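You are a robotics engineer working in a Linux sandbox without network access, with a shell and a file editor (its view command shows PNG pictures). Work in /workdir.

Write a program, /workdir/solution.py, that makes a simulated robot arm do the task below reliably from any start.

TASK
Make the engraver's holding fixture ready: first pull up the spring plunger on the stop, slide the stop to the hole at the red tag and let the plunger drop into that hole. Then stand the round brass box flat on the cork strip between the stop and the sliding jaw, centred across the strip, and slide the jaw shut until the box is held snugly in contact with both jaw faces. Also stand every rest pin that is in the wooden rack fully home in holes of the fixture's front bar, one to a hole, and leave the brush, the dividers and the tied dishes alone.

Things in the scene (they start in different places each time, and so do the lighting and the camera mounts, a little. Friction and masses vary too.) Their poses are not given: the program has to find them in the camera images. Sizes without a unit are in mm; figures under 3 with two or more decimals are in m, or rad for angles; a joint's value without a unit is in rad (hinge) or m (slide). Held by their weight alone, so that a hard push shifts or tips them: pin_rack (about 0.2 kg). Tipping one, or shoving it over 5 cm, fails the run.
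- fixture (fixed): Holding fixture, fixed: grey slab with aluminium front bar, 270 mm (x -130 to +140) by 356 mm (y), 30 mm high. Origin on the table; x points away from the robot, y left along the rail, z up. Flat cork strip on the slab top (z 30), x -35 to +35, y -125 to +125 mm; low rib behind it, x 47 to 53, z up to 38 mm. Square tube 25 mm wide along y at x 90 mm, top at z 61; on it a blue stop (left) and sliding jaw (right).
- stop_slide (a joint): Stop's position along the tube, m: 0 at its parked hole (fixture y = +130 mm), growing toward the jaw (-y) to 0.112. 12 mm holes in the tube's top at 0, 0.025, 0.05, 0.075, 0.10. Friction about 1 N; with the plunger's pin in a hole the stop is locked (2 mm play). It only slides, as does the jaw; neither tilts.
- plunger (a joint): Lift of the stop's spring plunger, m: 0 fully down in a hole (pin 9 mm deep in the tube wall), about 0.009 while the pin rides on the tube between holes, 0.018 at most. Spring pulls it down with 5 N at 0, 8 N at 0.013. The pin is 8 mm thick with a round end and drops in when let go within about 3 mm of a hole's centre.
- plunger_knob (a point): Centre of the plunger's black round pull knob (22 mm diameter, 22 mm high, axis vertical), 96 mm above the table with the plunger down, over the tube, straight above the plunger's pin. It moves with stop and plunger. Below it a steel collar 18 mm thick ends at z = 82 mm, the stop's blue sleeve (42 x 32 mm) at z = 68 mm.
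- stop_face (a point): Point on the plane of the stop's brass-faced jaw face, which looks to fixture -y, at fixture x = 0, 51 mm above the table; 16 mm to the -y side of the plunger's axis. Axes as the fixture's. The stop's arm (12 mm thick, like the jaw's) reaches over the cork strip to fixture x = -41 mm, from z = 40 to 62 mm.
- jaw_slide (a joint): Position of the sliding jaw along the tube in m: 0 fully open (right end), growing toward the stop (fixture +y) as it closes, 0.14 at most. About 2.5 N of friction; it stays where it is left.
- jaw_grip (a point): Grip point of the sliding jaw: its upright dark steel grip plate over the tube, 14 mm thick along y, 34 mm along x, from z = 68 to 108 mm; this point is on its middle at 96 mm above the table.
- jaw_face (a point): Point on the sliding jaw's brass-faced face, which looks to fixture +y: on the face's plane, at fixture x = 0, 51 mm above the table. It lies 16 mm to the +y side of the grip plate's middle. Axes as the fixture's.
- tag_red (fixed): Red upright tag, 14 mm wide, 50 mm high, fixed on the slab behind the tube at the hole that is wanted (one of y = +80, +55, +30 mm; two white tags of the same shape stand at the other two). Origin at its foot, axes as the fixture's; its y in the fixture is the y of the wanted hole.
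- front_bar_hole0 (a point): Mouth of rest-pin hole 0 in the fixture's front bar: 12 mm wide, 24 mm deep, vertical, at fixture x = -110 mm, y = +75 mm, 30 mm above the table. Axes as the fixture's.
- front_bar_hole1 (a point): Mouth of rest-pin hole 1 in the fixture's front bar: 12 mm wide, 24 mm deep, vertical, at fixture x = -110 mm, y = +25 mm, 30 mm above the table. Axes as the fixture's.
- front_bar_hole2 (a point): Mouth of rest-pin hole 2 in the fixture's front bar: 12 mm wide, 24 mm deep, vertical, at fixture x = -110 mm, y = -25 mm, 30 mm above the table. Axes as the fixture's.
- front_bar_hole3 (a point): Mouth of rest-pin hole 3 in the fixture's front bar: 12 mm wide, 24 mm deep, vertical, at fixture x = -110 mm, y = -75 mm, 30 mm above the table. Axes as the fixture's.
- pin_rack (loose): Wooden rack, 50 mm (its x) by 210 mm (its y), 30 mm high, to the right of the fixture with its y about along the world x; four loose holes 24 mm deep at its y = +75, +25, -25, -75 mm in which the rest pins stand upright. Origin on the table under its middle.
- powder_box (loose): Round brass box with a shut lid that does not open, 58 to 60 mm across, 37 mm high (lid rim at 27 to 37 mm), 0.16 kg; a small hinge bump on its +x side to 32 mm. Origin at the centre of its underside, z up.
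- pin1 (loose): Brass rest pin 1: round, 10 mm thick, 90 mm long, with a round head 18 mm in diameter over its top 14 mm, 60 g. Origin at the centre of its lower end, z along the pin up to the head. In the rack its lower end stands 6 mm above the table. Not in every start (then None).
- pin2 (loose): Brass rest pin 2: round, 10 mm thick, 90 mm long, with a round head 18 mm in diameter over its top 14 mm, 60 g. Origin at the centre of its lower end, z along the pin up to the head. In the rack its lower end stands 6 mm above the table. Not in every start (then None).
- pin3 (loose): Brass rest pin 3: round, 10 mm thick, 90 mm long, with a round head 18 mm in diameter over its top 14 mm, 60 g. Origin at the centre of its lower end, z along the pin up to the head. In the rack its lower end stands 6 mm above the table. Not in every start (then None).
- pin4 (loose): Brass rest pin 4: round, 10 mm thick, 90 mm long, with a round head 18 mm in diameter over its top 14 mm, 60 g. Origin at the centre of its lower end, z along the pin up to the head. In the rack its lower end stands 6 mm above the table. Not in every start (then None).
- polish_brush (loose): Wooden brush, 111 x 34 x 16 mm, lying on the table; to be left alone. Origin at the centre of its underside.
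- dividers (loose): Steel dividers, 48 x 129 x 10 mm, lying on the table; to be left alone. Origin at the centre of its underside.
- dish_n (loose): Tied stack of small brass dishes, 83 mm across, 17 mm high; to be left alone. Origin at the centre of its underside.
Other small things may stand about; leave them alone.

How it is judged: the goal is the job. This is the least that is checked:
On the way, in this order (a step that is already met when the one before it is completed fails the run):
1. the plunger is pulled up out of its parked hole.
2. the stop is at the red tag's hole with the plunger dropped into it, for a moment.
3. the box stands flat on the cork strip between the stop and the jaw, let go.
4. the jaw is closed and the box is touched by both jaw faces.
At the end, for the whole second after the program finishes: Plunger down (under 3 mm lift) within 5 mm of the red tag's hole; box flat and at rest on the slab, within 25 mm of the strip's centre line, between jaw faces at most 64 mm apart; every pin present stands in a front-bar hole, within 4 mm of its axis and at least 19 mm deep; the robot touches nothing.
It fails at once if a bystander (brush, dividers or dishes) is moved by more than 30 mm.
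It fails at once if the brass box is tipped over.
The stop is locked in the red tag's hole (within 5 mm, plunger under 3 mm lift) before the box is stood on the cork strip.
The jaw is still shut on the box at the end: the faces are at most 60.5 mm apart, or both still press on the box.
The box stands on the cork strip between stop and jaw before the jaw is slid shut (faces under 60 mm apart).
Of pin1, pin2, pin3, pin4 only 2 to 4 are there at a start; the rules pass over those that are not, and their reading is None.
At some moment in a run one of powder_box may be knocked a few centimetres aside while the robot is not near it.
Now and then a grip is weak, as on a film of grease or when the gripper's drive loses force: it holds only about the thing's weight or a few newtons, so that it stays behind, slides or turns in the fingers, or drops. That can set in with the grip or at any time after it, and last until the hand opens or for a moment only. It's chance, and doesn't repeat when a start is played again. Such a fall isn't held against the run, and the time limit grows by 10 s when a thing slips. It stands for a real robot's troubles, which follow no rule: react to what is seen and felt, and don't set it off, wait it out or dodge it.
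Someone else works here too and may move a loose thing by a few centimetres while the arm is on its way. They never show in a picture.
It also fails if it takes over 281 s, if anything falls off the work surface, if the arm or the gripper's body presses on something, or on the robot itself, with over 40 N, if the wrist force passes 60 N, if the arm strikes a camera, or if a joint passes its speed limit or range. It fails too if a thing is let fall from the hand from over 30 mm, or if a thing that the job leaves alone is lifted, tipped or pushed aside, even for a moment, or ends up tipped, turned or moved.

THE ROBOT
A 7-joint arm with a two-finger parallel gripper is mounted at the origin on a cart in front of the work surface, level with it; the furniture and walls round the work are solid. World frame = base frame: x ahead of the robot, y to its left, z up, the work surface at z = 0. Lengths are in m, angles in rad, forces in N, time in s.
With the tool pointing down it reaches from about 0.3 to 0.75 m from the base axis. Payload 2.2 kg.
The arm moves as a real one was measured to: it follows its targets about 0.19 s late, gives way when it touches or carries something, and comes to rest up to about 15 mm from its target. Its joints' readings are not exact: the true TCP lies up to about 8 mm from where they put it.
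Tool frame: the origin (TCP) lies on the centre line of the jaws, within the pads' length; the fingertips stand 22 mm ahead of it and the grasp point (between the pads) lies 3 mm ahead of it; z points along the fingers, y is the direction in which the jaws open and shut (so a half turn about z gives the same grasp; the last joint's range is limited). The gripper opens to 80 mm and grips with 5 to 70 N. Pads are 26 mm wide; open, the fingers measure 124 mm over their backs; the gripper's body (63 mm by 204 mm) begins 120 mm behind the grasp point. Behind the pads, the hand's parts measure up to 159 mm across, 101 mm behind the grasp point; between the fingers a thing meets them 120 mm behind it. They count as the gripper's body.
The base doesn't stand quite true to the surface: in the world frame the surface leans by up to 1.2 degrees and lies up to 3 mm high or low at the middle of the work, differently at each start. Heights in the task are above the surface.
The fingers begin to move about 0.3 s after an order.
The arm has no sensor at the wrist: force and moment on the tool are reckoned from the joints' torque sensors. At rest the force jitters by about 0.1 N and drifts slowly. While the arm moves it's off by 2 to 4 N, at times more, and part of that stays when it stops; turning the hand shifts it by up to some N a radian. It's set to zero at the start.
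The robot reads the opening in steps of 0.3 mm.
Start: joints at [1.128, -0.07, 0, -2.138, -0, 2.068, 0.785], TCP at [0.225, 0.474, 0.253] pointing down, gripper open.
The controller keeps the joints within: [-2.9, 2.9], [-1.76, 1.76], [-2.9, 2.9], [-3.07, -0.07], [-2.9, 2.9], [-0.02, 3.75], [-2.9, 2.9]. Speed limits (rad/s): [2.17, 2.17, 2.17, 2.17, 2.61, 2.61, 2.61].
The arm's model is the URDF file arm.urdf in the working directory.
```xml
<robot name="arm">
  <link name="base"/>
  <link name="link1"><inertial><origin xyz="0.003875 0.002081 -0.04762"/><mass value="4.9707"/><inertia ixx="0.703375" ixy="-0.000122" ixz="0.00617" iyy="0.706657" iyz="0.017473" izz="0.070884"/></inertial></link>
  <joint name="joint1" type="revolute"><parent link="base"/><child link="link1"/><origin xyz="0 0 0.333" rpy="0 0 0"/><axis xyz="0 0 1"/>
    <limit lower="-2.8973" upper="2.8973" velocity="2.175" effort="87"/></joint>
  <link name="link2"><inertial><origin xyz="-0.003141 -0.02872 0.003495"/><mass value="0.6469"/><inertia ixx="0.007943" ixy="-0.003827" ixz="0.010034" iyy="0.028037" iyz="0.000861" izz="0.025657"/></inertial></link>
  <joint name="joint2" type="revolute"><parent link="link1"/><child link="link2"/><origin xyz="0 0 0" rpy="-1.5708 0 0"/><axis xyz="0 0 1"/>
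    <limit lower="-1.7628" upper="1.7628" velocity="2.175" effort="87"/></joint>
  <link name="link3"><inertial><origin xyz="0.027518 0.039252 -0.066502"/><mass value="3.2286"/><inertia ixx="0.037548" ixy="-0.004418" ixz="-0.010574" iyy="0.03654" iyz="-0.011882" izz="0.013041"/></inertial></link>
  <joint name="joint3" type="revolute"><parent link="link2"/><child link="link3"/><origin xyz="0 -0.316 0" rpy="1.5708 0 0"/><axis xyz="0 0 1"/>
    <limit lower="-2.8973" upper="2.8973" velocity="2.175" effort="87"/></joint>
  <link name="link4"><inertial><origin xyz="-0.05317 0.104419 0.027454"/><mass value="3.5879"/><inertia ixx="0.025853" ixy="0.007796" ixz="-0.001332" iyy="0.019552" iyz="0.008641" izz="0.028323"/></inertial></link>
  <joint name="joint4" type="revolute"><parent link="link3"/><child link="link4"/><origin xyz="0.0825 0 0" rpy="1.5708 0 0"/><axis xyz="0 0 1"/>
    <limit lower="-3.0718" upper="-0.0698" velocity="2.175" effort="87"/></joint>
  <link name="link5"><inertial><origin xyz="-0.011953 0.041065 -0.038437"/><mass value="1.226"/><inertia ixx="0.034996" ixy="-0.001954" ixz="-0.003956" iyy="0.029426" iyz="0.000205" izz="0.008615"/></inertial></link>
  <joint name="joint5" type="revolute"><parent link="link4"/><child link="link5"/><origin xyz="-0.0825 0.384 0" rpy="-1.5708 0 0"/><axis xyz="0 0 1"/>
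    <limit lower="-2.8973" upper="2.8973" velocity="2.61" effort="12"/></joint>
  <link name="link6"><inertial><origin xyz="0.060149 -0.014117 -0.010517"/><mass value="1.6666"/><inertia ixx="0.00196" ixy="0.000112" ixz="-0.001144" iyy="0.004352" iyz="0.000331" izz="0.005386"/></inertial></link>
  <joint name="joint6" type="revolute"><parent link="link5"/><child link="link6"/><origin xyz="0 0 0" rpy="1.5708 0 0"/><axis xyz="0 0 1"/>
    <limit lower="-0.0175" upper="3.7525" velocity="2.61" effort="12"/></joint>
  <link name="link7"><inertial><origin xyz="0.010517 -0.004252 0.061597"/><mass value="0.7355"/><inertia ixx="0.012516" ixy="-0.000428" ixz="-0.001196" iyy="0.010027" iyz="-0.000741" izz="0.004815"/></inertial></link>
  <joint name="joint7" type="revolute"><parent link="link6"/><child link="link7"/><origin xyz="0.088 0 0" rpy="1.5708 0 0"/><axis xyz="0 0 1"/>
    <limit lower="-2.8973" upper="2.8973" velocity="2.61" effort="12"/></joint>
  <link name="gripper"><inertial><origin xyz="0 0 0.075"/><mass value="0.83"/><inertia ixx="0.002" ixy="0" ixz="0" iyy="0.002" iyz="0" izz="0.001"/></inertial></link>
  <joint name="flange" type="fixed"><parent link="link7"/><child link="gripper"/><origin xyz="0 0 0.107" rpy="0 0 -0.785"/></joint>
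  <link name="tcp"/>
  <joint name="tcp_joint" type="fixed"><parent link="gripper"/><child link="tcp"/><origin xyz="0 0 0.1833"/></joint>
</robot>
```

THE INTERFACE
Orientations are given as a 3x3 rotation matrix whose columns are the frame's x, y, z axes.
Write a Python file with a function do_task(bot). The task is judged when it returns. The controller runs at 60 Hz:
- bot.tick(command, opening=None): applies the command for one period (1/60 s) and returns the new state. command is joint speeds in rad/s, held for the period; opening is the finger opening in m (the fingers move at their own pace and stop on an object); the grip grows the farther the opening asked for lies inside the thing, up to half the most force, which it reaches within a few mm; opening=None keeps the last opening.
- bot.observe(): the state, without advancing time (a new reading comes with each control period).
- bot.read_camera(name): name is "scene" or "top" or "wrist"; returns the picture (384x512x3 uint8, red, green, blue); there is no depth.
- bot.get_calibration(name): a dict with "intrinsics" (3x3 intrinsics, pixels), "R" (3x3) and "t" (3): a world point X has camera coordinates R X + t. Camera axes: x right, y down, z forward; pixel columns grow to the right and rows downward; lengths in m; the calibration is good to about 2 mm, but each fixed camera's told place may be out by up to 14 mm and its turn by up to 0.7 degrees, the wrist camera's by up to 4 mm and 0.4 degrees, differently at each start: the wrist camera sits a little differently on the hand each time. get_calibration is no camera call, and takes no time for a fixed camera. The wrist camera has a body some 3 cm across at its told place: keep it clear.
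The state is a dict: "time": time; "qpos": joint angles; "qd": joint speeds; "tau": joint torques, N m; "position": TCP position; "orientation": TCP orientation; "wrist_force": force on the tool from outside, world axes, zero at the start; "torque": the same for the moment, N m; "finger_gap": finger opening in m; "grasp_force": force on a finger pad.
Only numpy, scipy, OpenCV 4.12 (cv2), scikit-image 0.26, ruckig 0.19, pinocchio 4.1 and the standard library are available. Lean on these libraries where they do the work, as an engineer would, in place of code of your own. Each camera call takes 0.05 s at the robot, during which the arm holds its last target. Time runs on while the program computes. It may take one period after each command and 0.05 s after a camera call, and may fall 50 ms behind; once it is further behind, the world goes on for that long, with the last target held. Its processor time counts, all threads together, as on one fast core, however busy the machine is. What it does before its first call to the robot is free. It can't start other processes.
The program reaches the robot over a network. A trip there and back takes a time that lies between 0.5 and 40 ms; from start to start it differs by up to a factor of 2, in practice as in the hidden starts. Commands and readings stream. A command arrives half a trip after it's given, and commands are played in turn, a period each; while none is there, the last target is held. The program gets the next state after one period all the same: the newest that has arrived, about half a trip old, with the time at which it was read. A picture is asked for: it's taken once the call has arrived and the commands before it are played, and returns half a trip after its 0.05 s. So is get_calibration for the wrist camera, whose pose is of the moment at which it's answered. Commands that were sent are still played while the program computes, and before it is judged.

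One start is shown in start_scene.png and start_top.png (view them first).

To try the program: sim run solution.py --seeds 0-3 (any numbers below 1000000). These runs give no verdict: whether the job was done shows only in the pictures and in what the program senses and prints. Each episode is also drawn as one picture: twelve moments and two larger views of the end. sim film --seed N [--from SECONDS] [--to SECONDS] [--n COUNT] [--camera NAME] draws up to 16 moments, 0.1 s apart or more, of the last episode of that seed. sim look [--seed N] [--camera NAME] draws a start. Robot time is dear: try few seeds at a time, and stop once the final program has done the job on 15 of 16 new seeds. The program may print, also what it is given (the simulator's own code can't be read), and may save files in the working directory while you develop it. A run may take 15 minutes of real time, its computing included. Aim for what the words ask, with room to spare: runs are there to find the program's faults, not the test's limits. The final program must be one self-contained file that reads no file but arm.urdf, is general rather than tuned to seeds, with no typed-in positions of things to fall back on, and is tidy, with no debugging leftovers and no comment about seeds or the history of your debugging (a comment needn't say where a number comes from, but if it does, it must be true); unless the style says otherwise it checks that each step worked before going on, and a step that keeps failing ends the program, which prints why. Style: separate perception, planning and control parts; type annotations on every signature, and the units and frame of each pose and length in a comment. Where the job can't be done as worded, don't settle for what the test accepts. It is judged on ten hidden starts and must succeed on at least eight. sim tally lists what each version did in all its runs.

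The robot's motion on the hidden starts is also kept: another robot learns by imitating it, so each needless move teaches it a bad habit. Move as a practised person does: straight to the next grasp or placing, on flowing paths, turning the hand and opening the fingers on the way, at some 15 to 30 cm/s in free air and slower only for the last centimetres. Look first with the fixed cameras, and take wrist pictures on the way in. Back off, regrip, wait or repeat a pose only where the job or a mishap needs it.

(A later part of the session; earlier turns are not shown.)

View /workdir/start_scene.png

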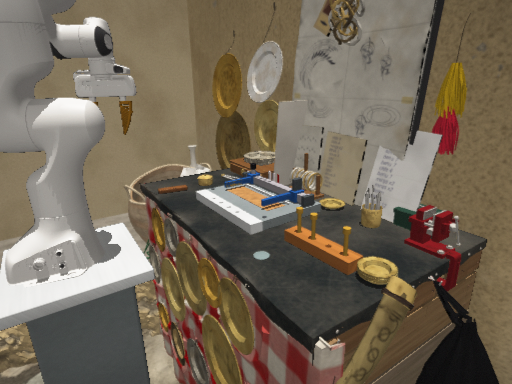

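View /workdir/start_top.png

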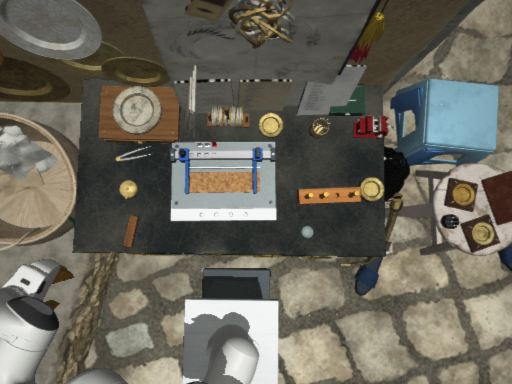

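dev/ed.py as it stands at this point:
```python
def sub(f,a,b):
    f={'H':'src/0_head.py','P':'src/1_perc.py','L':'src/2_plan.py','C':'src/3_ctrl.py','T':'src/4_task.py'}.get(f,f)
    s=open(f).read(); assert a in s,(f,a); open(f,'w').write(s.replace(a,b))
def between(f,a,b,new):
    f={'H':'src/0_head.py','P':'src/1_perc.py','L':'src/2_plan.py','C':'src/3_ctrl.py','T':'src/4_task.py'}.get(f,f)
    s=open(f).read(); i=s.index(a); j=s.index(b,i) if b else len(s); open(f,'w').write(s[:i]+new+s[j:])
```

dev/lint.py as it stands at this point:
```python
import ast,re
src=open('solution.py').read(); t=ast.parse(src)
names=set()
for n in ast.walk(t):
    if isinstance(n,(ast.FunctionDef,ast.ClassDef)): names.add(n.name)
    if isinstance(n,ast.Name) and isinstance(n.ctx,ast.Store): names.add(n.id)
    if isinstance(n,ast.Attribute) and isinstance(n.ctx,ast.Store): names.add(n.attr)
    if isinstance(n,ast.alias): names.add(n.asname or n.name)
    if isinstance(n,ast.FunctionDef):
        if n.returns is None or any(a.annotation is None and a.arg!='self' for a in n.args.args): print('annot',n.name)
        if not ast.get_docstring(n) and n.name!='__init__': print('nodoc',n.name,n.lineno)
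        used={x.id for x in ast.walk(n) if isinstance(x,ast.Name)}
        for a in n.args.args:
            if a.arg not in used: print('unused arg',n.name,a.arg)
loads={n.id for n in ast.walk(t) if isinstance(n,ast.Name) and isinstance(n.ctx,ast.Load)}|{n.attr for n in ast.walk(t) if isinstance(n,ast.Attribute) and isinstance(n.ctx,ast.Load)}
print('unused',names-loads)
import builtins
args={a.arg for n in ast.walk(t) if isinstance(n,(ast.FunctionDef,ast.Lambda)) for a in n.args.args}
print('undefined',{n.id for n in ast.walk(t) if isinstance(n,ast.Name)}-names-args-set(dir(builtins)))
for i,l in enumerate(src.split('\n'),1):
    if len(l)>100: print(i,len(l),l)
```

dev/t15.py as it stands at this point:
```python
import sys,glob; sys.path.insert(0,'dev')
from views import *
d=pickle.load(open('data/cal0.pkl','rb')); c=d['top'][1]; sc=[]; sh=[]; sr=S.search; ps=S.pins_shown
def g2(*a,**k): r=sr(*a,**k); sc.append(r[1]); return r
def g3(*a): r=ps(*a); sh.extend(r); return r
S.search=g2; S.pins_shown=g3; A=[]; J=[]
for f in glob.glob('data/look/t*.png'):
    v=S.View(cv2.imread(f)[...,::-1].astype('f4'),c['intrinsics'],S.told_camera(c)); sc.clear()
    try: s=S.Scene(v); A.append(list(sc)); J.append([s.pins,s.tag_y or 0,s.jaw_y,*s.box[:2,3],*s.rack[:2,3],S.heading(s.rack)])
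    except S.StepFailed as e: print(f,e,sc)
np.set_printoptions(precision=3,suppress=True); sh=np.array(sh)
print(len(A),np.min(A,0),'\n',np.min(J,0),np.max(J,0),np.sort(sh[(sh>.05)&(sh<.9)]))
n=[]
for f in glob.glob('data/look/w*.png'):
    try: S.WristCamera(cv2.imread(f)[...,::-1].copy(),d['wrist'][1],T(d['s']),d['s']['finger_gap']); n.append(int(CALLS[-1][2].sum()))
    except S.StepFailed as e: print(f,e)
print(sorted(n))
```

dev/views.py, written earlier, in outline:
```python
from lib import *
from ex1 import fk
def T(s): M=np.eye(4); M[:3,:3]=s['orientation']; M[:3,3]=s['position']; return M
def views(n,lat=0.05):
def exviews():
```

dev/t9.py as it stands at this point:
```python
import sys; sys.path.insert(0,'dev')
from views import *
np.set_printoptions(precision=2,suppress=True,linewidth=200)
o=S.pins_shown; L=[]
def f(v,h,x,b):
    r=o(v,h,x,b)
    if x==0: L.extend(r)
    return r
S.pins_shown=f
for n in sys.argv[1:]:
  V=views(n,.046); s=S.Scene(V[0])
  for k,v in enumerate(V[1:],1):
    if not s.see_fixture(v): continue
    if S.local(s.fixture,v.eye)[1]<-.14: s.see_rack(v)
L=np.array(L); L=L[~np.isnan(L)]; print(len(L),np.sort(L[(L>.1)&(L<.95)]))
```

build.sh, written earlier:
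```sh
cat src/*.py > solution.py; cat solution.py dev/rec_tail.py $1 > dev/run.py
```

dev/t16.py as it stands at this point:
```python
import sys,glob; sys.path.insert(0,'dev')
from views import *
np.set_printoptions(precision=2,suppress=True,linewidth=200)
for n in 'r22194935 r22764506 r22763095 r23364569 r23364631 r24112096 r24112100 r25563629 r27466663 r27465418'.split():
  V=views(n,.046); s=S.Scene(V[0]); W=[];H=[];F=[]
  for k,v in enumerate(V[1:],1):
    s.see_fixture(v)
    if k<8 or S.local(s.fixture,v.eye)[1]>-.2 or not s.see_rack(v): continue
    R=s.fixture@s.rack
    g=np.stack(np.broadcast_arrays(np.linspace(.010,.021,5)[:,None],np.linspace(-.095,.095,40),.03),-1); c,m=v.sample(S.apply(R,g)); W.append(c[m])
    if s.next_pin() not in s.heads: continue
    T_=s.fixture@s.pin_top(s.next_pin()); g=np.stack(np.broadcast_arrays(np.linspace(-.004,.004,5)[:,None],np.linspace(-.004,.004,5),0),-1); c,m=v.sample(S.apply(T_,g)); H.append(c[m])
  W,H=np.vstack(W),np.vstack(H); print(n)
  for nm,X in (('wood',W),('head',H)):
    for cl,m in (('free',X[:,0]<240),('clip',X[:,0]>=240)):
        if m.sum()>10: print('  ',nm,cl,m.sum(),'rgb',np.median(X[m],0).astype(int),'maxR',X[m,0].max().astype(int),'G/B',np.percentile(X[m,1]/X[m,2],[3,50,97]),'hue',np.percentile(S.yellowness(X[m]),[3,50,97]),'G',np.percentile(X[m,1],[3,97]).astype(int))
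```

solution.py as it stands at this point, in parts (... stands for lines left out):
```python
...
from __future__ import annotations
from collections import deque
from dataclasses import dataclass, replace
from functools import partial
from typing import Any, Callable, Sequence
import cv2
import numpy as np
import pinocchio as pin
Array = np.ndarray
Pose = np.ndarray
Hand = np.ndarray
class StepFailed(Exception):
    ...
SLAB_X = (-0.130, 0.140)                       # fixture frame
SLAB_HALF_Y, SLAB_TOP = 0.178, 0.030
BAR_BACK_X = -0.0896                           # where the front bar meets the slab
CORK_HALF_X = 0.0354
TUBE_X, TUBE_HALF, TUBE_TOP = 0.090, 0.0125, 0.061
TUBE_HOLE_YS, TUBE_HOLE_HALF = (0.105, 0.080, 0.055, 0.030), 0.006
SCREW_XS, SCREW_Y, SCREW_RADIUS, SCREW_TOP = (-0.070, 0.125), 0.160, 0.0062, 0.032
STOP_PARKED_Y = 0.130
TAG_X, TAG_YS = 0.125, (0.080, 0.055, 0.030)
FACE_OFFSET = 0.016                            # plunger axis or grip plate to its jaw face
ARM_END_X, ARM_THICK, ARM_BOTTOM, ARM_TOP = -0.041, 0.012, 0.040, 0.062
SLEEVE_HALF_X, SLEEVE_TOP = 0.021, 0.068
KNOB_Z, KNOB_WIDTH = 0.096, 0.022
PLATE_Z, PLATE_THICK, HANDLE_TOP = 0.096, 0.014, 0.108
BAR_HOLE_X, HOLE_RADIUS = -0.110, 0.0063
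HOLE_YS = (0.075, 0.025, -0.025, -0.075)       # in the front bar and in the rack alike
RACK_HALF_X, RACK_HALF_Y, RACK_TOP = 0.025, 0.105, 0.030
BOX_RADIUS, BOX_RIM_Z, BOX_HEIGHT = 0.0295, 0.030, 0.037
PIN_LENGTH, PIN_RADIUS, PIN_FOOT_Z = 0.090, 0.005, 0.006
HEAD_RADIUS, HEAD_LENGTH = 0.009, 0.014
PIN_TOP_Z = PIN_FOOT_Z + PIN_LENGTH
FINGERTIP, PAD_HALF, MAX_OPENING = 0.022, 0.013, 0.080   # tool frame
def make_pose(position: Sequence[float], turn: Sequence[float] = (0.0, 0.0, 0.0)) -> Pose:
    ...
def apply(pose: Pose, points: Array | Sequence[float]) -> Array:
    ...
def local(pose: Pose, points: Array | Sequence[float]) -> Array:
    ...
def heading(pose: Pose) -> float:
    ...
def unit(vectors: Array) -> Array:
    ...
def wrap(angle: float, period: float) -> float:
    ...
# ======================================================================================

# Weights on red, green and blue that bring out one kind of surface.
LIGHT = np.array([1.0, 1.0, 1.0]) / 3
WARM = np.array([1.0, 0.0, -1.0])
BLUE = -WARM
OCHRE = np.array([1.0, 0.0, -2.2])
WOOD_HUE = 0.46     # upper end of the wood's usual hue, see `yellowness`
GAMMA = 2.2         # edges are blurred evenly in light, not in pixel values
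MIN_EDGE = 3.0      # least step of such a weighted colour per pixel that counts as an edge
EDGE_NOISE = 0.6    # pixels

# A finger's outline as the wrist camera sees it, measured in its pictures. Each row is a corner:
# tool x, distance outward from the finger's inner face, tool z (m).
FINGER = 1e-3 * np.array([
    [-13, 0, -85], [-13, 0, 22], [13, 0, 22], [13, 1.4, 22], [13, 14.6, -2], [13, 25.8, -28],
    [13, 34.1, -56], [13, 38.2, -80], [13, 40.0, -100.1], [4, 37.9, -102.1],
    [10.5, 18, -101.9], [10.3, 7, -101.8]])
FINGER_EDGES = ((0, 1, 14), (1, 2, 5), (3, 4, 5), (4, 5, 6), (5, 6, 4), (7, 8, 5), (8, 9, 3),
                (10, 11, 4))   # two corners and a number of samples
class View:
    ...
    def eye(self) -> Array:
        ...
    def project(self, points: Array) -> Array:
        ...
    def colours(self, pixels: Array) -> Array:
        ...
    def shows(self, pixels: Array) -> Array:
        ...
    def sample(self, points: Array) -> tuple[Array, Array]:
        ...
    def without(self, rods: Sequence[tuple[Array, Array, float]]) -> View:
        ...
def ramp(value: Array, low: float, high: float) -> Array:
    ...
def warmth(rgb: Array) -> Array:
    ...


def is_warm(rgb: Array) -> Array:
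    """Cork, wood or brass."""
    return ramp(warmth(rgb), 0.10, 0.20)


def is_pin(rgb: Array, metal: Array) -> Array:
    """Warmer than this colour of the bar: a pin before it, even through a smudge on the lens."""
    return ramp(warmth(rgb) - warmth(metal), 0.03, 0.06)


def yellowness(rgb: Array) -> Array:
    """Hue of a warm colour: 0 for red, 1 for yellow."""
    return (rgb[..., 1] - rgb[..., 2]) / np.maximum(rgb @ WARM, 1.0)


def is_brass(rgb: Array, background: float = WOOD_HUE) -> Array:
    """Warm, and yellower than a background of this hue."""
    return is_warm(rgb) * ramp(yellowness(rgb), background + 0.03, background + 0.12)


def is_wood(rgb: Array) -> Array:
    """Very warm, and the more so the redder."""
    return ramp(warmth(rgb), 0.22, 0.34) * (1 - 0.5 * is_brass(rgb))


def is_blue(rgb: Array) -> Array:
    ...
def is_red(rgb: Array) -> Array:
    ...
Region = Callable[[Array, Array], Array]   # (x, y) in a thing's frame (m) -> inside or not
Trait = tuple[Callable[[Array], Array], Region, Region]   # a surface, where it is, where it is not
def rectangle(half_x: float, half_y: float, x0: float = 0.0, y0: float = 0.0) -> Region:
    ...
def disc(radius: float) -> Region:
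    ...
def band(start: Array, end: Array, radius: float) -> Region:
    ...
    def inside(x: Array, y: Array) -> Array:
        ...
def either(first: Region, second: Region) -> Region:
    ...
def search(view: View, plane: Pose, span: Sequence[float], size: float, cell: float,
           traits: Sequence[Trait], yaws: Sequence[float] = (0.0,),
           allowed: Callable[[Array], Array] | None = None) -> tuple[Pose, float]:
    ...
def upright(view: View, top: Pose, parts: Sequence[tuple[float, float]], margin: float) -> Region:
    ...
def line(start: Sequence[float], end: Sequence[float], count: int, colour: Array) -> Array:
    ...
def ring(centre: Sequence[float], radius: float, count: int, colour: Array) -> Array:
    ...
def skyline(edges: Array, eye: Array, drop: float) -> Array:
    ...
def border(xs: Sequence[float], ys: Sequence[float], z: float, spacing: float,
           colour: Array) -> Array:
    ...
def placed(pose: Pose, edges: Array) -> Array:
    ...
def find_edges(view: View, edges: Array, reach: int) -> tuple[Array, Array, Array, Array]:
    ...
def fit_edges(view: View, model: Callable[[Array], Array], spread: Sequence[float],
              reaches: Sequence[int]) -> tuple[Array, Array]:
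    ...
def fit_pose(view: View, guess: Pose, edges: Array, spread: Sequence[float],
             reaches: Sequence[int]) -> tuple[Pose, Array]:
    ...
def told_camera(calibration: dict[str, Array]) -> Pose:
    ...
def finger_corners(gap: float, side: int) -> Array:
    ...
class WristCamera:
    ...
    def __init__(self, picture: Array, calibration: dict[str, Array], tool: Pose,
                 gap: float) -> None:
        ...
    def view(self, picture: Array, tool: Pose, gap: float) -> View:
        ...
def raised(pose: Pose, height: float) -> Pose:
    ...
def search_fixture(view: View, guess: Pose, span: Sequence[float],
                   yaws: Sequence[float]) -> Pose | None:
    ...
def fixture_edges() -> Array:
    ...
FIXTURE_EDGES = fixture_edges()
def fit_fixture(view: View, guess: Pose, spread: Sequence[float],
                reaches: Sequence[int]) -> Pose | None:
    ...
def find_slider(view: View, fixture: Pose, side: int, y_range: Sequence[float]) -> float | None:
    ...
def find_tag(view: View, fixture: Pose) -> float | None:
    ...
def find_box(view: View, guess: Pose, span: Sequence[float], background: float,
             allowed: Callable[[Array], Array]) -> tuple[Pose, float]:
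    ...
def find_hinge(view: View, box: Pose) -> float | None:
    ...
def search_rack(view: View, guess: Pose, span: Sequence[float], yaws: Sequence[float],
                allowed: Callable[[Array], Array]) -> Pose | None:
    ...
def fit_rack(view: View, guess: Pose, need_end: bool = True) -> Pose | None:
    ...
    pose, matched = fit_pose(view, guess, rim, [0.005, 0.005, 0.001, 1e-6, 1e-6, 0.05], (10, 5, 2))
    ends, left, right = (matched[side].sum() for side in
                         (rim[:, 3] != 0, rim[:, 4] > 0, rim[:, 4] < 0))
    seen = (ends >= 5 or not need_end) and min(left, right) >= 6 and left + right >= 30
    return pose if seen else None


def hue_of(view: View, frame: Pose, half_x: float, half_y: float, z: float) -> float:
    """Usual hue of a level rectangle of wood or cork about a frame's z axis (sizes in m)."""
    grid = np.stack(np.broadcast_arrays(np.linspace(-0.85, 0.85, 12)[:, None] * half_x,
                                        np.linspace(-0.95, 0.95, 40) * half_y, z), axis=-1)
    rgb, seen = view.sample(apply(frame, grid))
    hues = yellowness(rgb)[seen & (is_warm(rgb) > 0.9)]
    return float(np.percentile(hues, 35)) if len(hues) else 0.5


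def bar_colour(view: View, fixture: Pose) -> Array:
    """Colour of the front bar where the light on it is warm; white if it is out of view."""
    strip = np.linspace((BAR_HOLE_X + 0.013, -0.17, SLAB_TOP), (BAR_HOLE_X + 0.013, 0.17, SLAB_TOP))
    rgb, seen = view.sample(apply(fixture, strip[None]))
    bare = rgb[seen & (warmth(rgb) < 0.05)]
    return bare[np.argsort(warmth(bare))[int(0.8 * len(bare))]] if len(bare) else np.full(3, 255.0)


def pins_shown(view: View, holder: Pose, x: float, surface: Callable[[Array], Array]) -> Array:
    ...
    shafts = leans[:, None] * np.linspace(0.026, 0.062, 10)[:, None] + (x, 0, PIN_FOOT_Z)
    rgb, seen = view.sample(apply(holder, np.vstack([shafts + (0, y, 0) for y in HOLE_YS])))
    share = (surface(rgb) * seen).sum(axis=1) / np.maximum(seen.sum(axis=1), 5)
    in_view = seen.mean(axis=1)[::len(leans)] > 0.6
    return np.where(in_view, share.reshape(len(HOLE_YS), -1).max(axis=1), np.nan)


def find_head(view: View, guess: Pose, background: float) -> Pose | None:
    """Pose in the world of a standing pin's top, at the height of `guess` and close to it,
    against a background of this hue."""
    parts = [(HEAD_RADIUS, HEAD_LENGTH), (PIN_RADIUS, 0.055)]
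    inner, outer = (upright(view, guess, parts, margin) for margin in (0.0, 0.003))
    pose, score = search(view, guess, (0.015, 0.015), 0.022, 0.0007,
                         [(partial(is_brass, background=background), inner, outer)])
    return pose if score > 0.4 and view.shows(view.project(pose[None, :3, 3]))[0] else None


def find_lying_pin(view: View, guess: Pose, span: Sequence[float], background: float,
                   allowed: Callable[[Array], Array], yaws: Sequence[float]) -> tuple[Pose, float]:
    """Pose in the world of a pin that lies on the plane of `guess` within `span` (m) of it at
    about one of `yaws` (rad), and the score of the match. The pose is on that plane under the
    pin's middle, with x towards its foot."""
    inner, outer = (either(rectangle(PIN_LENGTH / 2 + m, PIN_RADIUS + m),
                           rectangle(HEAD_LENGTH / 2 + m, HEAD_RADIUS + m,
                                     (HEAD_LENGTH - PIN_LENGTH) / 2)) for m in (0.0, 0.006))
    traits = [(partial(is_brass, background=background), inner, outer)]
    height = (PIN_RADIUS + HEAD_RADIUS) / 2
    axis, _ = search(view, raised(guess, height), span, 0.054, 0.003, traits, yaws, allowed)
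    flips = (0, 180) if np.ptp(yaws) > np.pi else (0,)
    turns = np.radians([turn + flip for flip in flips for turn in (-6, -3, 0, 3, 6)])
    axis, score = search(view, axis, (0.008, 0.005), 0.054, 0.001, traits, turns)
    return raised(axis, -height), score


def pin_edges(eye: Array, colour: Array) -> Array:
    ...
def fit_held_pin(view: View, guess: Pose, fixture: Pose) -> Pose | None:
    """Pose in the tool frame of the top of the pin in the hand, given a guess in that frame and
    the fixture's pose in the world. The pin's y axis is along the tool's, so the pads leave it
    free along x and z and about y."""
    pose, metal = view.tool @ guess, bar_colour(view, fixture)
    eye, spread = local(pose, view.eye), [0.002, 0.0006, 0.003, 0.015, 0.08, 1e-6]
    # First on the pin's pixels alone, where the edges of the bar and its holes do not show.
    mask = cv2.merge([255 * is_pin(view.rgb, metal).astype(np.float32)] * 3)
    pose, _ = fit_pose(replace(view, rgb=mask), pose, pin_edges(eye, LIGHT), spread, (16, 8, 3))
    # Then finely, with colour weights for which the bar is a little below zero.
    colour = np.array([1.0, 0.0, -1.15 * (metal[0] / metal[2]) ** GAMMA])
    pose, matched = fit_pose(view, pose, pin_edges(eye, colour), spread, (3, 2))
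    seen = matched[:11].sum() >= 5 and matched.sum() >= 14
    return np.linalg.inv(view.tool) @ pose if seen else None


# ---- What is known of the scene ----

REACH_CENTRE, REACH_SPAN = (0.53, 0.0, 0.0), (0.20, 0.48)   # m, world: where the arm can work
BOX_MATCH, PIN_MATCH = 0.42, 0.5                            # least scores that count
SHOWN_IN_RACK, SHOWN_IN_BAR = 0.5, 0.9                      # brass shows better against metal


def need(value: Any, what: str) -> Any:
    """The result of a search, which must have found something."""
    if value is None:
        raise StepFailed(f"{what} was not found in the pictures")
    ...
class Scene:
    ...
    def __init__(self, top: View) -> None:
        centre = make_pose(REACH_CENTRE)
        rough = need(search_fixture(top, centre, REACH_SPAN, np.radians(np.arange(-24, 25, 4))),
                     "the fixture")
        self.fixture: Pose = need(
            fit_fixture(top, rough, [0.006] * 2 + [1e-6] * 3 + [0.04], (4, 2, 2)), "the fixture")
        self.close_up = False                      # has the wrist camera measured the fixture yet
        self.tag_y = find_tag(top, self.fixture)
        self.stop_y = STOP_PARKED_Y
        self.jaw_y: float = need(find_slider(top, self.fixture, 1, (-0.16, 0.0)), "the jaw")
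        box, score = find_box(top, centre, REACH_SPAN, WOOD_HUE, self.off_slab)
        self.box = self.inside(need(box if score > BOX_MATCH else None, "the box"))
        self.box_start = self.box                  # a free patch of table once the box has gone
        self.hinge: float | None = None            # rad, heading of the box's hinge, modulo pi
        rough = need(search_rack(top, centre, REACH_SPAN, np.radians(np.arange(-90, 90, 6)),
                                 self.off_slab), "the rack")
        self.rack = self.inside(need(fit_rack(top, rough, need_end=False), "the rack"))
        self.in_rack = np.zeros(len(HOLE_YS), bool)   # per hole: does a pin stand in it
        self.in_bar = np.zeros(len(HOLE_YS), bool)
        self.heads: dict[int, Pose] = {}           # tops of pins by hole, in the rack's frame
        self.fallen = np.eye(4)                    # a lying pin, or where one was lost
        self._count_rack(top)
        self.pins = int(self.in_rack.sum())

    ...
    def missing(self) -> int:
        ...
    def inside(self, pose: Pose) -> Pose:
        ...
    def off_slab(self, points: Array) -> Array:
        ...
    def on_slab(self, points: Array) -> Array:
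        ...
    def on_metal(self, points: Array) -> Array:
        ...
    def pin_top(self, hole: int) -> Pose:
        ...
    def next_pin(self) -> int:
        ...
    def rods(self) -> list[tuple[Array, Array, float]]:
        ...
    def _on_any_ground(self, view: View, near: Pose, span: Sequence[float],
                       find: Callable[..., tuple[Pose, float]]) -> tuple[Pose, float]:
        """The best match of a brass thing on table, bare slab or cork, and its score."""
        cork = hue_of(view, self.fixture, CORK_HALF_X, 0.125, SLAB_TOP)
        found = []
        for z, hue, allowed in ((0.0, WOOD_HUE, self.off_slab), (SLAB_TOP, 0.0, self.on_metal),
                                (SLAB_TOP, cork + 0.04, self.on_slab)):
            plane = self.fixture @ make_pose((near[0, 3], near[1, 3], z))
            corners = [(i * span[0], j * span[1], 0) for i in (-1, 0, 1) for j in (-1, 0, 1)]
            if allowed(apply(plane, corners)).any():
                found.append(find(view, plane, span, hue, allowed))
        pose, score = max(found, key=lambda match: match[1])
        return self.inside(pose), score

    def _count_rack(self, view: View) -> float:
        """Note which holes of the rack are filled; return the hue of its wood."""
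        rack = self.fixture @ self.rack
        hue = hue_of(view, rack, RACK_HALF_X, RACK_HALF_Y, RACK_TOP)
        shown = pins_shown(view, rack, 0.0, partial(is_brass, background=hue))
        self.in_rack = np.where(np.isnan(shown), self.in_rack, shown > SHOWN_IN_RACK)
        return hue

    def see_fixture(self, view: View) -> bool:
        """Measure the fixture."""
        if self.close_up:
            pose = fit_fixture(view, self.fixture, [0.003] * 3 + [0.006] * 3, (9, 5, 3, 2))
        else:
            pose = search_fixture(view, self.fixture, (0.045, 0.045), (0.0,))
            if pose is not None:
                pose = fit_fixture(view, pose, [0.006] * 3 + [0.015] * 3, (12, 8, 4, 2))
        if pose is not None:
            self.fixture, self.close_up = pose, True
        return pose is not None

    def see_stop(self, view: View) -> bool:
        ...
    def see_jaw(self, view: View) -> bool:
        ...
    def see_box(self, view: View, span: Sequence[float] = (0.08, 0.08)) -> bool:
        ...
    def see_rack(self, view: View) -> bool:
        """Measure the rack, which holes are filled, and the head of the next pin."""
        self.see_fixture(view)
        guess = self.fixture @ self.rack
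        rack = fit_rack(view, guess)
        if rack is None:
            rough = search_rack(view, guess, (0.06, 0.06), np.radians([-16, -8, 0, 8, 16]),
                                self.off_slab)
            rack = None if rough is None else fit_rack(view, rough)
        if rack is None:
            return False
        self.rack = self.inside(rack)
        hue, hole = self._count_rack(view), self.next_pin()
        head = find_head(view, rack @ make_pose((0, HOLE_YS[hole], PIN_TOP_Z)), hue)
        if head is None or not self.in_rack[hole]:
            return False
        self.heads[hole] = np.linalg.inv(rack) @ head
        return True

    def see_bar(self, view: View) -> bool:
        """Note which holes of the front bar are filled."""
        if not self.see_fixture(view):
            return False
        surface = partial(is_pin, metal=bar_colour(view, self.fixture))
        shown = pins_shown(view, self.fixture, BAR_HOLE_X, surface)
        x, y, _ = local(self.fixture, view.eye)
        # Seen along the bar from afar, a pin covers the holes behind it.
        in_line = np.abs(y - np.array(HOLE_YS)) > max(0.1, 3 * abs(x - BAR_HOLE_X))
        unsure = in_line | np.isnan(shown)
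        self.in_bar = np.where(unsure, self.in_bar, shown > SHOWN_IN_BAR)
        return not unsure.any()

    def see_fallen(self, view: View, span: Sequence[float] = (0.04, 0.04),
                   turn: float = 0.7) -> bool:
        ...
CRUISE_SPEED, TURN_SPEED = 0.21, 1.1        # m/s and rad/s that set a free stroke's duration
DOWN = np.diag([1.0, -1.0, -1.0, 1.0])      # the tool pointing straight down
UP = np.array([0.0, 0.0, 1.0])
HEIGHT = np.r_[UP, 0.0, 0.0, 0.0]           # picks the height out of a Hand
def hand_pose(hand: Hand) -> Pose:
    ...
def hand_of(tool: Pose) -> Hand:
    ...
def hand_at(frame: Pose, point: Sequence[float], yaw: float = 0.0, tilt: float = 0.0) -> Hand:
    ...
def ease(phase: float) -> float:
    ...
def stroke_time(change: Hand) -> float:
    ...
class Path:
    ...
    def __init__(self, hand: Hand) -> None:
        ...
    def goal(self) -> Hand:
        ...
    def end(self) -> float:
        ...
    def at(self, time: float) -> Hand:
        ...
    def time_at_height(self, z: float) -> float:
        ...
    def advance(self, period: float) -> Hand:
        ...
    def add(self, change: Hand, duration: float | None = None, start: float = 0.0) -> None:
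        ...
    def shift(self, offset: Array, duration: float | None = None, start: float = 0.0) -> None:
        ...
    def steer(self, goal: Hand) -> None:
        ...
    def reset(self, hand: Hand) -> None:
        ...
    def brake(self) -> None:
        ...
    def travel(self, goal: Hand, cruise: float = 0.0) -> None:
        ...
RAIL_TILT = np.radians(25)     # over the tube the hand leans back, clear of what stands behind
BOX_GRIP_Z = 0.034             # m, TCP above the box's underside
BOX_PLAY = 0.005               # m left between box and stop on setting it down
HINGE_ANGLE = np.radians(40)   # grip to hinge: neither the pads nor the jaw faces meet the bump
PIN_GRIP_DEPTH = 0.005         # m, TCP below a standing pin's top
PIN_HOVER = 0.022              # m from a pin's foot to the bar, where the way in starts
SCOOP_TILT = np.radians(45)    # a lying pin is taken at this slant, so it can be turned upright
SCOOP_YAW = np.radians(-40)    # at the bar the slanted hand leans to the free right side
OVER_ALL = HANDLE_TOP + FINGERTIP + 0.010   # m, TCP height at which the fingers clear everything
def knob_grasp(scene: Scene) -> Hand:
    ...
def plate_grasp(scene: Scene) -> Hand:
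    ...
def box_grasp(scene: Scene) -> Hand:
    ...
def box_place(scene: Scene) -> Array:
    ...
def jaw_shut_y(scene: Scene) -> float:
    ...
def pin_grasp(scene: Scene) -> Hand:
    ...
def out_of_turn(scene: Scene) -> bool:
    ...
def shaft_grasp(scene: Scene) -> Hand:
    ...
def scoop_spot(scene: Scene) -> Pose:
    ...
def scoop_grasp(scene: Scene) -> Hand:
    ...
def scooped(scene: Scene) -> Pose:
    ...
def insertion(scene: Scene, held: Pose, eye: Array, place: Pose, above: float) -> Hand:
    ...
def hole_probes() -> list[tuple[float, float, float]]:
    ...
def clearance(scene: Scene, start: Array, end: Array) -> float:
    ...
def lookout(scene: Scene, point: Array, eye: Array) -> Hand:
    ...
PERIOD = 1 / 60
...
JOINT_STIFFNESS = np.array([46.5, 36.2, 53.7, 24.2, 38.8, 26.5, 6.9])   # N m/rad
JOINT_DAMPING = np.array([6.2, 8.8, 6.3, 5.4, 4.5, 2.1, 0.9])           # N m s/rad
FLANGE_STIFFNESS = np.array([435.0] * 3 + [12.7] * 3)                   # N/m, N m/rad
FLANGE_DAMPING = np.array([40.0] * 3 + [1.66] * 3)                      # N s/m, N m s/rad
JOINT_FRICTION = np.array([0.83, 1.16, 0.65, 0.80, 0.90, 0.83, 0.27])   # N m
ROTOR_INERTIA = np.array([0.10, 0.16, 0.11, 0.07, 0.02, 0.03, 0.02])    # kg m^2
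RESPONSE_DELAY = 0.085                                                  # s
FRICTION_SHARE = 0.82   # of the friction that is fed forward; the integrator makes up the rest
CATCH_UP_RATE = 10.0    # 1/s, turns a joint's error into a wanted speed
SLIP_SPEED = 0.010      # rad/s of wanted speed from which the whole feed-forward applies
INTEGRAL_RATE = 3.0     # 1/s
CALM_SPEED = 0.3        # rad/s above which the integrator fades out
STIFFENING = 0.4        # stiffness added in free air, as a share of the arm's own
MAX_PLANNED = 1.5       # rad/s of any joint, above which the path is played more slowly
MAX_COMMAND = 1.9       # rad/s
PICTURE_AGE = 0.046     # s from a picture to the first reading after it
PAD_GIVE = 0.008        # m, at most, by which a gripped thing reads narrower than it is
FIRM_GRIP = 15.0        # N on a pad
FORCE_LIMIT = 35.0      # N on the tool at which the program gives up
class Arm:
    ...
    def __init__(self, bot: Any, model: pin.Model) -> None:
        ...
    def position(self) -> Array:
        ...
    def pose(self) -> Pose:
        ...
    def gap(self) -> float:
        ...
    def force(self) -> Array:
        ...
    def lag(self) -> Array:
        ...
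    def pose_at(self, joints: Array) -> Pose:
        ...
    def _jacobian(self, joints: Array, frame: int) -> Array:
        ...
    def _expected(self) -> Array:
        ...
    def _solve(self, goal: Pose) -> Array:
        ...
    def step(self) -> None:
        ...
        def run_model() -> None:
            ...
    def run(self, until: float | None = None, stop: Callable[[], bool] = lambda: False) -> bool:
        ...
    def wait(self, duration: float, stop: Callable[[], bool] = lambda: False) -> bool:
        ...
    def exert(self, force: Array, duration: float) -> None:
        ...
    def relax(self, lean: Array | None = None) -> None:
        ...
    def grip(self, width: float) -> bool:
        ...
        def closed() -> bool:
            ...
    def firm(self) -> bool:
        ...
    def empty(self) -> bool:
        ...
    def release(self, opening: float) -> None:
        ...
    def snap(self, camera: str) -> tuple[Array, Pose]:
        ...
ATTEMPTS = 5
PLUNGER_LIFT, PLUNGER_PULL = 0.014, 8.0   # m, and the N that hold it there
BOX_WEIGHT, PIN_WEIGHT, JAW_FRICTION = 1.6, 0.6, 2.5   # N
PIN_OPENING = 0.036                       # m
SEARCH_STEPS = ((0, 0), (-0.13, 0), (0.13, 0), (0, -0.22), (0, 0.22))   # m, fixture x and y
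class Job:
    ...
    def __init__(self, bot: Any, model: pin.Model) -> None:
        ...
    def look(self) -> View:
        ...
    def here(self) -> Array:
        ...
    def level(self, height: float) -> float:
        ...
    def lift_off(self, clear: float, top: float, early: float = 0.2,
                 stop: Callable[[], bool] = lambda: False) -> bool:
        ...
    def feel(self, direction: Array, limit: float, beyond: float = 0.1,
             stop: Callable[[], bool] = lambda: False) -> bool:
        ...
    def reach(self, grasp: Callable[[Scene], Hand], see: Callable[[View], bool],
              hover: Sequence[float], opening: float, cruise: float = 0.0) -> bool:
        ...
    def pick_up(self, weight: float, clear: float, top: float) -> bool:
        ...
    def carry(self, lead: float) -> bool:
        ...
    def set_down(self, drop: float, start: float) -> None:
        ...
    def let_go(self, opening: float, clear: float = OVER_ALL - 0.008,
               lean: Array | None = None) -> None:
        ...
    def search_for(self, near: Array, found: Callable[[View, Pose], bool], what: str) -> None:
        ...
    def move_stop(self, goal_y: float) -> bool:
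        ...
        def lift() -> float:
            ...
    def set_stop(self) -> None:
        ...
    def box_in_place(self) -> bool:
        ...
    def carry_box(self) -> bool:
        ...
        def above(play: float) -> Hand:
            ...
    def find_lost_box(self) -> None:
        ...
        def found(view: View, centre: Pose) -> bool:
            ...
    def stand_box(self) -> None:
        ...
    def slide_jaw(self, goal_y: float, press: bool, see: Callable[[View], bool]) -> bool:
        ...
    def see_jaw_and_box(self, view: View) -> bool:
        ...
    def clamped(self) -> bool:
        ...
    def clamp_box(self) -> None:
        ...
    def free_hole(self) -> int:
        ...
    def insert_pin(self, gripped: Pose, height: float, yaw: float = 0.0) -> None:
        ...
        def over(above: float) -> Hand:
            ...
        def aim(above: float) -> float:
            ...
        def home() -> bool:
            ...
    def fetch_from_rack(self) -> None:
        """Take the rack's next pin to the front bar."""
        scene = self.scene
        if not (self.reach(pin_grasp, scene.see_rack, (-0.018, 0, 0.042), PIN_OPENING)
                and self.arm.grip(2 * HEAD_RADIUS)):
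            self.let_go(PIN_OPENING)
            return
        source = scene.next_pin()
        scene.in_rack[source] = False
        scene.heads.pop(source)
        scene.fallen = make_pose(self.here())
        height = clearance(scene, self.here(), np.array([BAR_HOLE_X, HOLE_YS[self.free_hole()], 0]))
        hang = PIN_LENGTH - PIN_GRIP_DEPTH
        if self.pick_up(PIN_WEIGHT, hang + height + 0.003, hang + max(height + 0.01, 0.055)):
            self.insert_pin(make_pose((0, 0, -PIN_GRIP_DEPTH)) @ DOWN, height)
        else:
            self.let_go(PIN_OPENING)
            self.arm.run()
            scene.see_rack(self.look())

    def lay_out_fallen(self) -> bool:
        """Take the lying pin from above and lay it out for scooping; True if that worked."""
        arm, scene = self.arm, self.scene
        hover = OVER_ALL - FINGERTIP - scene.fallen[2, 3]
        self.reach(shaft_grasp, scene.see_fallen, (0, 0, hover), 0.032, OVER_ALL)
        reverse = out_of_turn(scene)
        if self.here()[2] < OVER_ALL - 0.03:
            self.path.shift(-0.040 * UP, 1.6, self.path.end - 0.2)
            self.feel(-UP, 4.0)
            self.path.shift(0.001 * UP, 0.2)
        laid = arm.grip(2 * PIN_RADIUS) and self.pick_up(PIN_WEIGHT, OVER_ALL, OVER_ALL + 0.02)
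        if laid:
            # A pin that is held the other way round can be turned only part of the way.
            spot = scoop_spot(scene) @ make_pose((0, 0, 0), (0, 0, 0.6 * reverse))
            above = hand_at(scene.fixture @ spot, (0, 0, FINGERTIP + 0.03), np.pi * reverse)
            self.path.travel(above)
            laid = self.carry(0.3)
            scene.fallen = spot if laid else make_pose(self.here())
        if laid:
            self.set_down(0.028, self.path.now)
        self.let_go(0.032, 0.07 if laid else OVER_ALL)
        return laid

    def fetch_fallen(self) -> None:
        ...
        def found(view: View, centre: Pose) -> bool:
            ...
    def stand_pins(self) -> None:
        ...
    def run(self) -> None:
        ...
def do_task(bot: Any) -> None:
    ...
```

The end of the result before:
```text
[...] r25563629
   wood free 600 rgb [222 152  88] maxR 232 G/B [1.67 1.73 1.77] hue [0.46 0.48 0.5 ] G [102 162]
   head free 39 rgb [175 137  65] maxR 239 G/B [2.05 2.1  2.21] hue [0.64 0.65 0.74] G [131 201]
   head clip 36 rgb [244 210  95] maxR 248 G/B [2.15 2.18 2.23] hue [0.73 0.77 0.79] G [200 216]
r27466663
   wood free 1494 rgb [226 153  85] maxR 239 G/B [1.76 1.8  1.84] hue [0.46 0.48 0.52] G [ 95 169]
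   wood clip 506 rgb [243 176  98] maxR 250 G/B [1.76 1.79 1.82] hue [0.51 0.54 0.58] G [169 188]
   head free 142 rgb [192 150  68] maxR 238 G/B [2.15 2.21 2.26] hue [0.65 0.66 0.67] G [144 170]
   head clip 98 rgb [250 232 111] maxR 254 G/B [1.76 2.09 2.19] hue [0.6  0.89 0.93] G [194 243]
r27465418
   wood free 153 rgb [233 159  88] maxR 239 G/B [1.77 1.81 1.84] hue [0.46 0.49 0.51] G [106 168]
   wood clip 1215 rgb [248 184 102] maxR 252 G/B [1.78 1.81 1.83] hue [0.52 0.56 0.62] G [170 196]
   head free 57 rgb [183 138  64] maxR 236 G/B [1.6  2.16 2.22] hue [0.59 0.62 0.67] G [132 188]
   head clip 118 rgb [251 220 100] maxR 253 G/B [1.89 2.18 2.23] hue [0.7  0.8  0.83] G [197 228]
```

```bash
cd /workdir && PYTHONPATH=dev:$PYTHONPATH python - <<'E'
from ed import *
sub('P','''def is_pin(rgb: Array, metal: Array) -> Array:
    """Warmer than this colour of the bar: a pin before it, even through a smudge on the lens."""
    return ramp(warmth(rgb) - warmth(metal), 0.03, 0.06)


''','')
sub('P','''def is_wood(rgb''','''def is_pin_on_metal(rgb: Array, metal: Array) -> Array:
    """A pin before metal of this colour, even through a smudge on the lens."""
    return ramp(warmth(rgb) - warmth(metal), 0.03, 0.06)


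def is_pin_on_wood(rgb: Array, wood: Array) -> Array:
    """A pin before wood of this colour. In glare the red saturates and wood turns yellow too;
    there the ratio of green to blue decides."""
    glare = ramp(rgb[..., 0], 220, 238)
    by_ratio = ramp(rgb[..., 1] * wood[2] / (rgb[..., 2] * wood[1] + 1.0), 1.06, 1.14)
    by_hue = is_brass(rgb, min(yellowness(wood), WOOD_HUE + 0.02))
    return glare * by_ratio + (1 - glare) * by_hue


def is_wood(rgb''')
sub('P','partial(is_pin, metal','partial(is_pin_on_metal, metal')
sub('P','is_pin(view.rgb','is_pin_on_metal(view.rgb')
between('P','def hue_of(','def bar_colour','''def colour_of(view: View, frame: Pose, half_x: float, half_y: float, z: float) -> Array:
    """Usual colour of a level rectangle of wood or cork about a frame's z axis (sizes in m),
    without the yellower things that stand on it."""
    grid = np.stack(np.broadcast_arrays(np.linspace(-0.85, 0.85, 12)[:, None] * half_x,
                                        np.linspace(-0.95, 0.95, 40) * half_y, z), axis=-1)
    rgb, seen = view.sample(apply(frame, grid))
    rgb = rgb[seen & (is_warm(rgb) > 0.9)]
    if len(rgb) < 10:
        return WOOD
    return rgb[np.argsort(yellowness(rgb))[len(rgb) // 5:len(rgb) // 2]].mean(axis=0)


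''')
sub('P',"WOOD_HUE = 0.46 ","WOOD = np.array([200.0, 140.0, 80.0])   # a usual colour of wood or cork\nWOOD_HUE = 0.46 ")
sub('P',"WOOD = np.array([200.0, 140.0, 80.0])   # a usual colour of wood or cork\n","\nWOOD = np.array([200.0, 140.0, 80.0])   # a usual colour of wood or cork\n")
sub('P','cork = hue_of(view, self.fixture, CORK_HALF_X, 0.125, SLAB_TOP)','cork = yellowness(colour_of(view, self.fixture, CORK_HALF_X, 0.125, SLAB_TOP))')
between('P','def find_head(','def find_lying_pin','''def find_head(view: View, guess: Pose, surface: Callable[[Array], Array]) -> Pose | None:
    """Pose in the world of the top of a standing pin that shows as this surface, at the height
    of `guess` and close to it."""
    parts = [(HEAD_RADIUS, HEAD_LENGTH), (PIN_RADIUS, 0.055)]
    inner, outer = (upright(view, guess, parts, margin) for margin in (0.0, 0.003))
    pose, score = search(view, guess, (0.010, 0.010), 0.022, 0.0007, [(surface, inner, outer)])
    return pose if score > 0.4 and view.shows(view.project(pose[None, :3, 3]))[0] else None


''')
between('P','    def _count_rack(','    def see_fixture(','''    def _pin_surface(self, view: View) -> Callable[[Array], Array]:
        """What tells a pin from the rack in this picture."""
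        wood = colour_of(view, self.fixture @ self.rack, RACK_HALF_X, RACK_HALF_Y, RACK_TOP)
        return partial(is_pin_on_wood, wood=wood)

''')
sub('P','''        self.in_rack = np.zeros(len(HOLE_YS), bool)   # per hole: does a pin stand in it
        self.in_bar = np.zeros(len(HOLE_YS), bool)
''','''        shown = pins_shown(top, self.fixture @ self.rack, 0.0, self._pin_surface(top))
        self.in_rack = shown > PIN_LIKELY          # per hole: does a pin stand in it
        self.in_bar = np.zeros(len(HOLE_YS), bool)
        self.pins = int(self.in_rack.sum())
''')
sub('P','''        self._count_rack(top)
        self.pins = int(self.in_rack.sum())
''','')
between('P','        hue, hole = self._count_rack(view)','    def see_bar(','''        surface = self._pin_surface(view)
        shown = pins_shown(view, rack, 0.0, surface)
        # The picture has to be clear to overturn what is known; a hidden hole stays as it was.
        self.in_rack &= ~(shown < PIN_ABSENT)
        self.in_rack |= shown > (PIN_LIKELY if self.missing else PIN_CERTAIN)
        hole = self.next_pin()
        head = find_head(view, rack @ make_pose((0, HOLE_YS[hole], PIN_TOP_Z)), surface)
        if head is not None and self.in_rack[hole]:
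            self.heads[hole] = np.linalg.inv(rack) @ head
        return bool(self.in_rack[hole])

''')
sub('P','SHOWN_IN_RACK, SHOWN_IN_BAR = 0.5, 0.9                      # brass shows better against metal','PIN_ABSENT, PIN_LIKELY, PIN_CERTAIN = 0.3, 0.5, 0.9         # shares of a shaft that show')
sub('P','shown > SHOWN_IN_BAR','shown > PIN_CERTAIN')
between('T','        if not (self.reach(pin_grasp','    def lay_out_fallen','''        if not self.reach(pin_grasp, scene.see_rack, (-0.018, 0, 0.042), PIN_OPENING):
            print("the hand has not got to a pin in the rack")
            self.let_go(PIN_OPENING)
            return
        source = scene.next_pin()
        scene.in_rack[source] = False
        scene.heads.pop(source, None)
        scene.fallen = make_pose(self.here())
        height = clearance(scene, self.here(), np.array([BAR_HOLE_X, HOLE_YS[self.free_hole()], 0]))
        hang = PIN_LENGTH - PIN_GRIP_DEPTH
        if self.arm.grip(2 * HEAD_RADIUS) \\
                and self.pick_up(PIN_WEIGHT, hang + height + 0.003, hang + max(height + 0.01, 0.055)):
            self.insert_pin(make_pose((0, 0, -PIN_GRIP_DEPTH)) @ DOWN, height)
        else:
            self.let_go(PIN_OPENING)
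            self.arm.run()
            scene.see_rack(self.look())

''')
sub('T','''        if self.arm.grip(2 * HEAD_RADIUS) \\
                and self.pick_up(PIN_WEIGHT, hang + height + 0.003, hang + max(height + 0.01, 0.055)):''','''        clear, top = hang + height + 0.003, hang + max(height + 0.01, 0.055)
        if self.arm.grip(2 * HEAD_RADIUS) and self.pick_up(PIN_WEIGHT, clear, top):''')
E
sh dev/build.sh; python dev/lint.py; python dev/t15.py | head -3
cat > dev/t9.py <<'E'
import sys; sys.path.insert(0,'dev')
from views import *
import dataclasses
np.set_printoptions(precision=2,suppress=True,linewidth=200)
W=float(sys.argv[1])
def smudge(v):
    y,x=np.mgrid[:384,:512]; w=(W*np.exp(-((x-275)**2+(y-200)**2)/2/80**2))[...,None]
    l=v.rgb**2.2; return dataclasses.replace(v,rgb=((l+w*(cv2.GaussianBlur(l,(0,0),15)-l))**(1/2.2)).astype('f4'))
o=S.pins_shown; L=[]; fh=S.find_head; H=[]
def f(v,h,x,b):
    r=o(v,h,x,b)
    if x==0: L.extend(r)
    return r
def g(v,G,s):
    r=fh(v,G,s); H.append(None if r is None else tuple(np.round(S.local(G,r[:3,3])[:2]*1e3).astype(int).tolist())); return r
S.pins_shown=f; S.find_head=g
for n in 'r22194935 r22764506 r22763095 r23364569 r23364631 r24112096 r24112100 r25563629 r27466663 r27465418'.split():
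  V=views(n,.046); s=S.Scene(V[0]); H.clear()
  for k,v in enumerate(V[1:],1):
    s.see_fixture(v)
    if k>8 and S.local(s.fixture,v.eye)[1]<-.19: s.see_rack(smudge(v))
  if W==0: print(n,*H)
L=np.array(L); L=L[~np.isnan(L)]; print(len(L),np.sort(L[(L>.1)&(L<.95)]))
E
python dev/t9.py 0; python dev/t9.py 0.35; python dev/t13.py 0.35 | grep "box\|head "
```

```text
nodoc inside 245
nodoc closed 1266
unused {'_', 'do_task', 'annotations', '__init__'}
undefined {'failure'}
148 [0.752 0.748 0.783 0.724] 
 [ 2.     0.03  -0.14  -0.089  0.278 -0.103 -0.384 -0.25 ] [ 4.     0.08  -0.106  0.051  0.404  0.043 -0.288  0.248] []
[64, 64, 65, 65, 66, 66, 66, 66, 66, 67, 67, 67, 67, 67, 67, 67, 67, 68, 68, 68, 68, 68, 68, 69, 69, 69, 69, 69, 69, 69, 69, 69, 69, 69, 69, 69, 69, 69, 69, 70, 70, 70, 70, 70, 70, 70, 70, 70, 70, 70, 71, 71, 71, 71, 71, 71, 71, 71, 71, 72, 72, 72, 72, 72, 72, 72, 72, 72, 72, 73, 73, 73, 73, 73, 75, 75, 76, 76, 76, 76, 76, 76, 77, 78, 79]
r22194935 (-1, 0) (-1, -1) (-1, -1) (0, 0)
r22764506 (3, 1) (-1, -1) (-1, -1) (-1, -1) (0, -1) (0, -1) (0, -1) (1, -1) (0, -1) (0, -1)
r22763095 None (-4, -1) (-1, -3) (-3, -1) (0, 0) (0, 0)
r23364569 (3, 1) (0, -1) (-1, -1) (0, -1) (0, -1)
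r23364631 (1, 1) (-1, -1) (0, 0) (-1, 0) (0, 1) (-1, -1) (0, 1)
r24112096 None (-1, -1) (-1, -1) (-1, -1) (0, -1) (-1, -1) (0, -1) (-1, 0)
r24112100 None (-1, -1) (-1, -1) (-1, -1) (-1, -1) (0, 0) (0, -1) (0, 0) (0, 0)
r25563629 None None (-1, -1) (-1, -1) (-1, 0)
r27466663 (2, 1) (-1, -1) (-1, -1) (-1, -1) (-1, -1) (-1, -1) (-1, -1) (-1, -1) (-1, -1) (-1, -1) (0, 1) (-1, -1) (1, 0) (-1, -1) (1, 1) (0, 1) (-1, -1) (1, 0) (-1, -1) (1, 1) (0, 1) (-1, -1) (1, 0) (-1, -1) (1, 1) (0, 1) (-1, -1) (1, 0) (-1, -1) (1, 0) (0, 1) (-1, -1) (1, 0) (-1, -1) (1, 1) (0, 1) (-1, -1) (1, 1) (-1, -1) (1, 1)
r27465418 (-1, -1) (1, 1) (-1, -1) (-1, 1) (-1, 1) (-1, -1) (-1, 0) (-1, -1) (-1, -1) (-1, 0)
451 []
451 [0.1  0.1  0.11 0.12 0.12 0.12 0.13 0.14 0.15 0.15 0.16 0.17 0.17 0.2  0.2  0.22 0.22 0.22 0.23 0.23 0.23 0.23 0.24 0.24 0.24 0.24 0.24 0.26 0.69 0.71 0.75 0.79 0.79 0.8  0.81 0.85 0.85 0.85 0.85
 0.86 0.88 0.88 0.88 0.89 0.89 0.89 0.89 0.89 0.92 0.93 0.94 0.95 0.95 0.95]
find_box score 34 median 0.79 [0.45 0.5  0.52 0.52 0.54 0.54 0.55 0.59]
find_box top 7 median 0.00 [0. 0. 0. 0. 0. 0. 1.]
find_box 27 median 0.00 [0.   0.   0.   1.   1.   1.   1.   1.41]
find_head 24 median 0.70 [0.99 0.99 0.99 1.4  1.57 2.21  inf  inf]
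```

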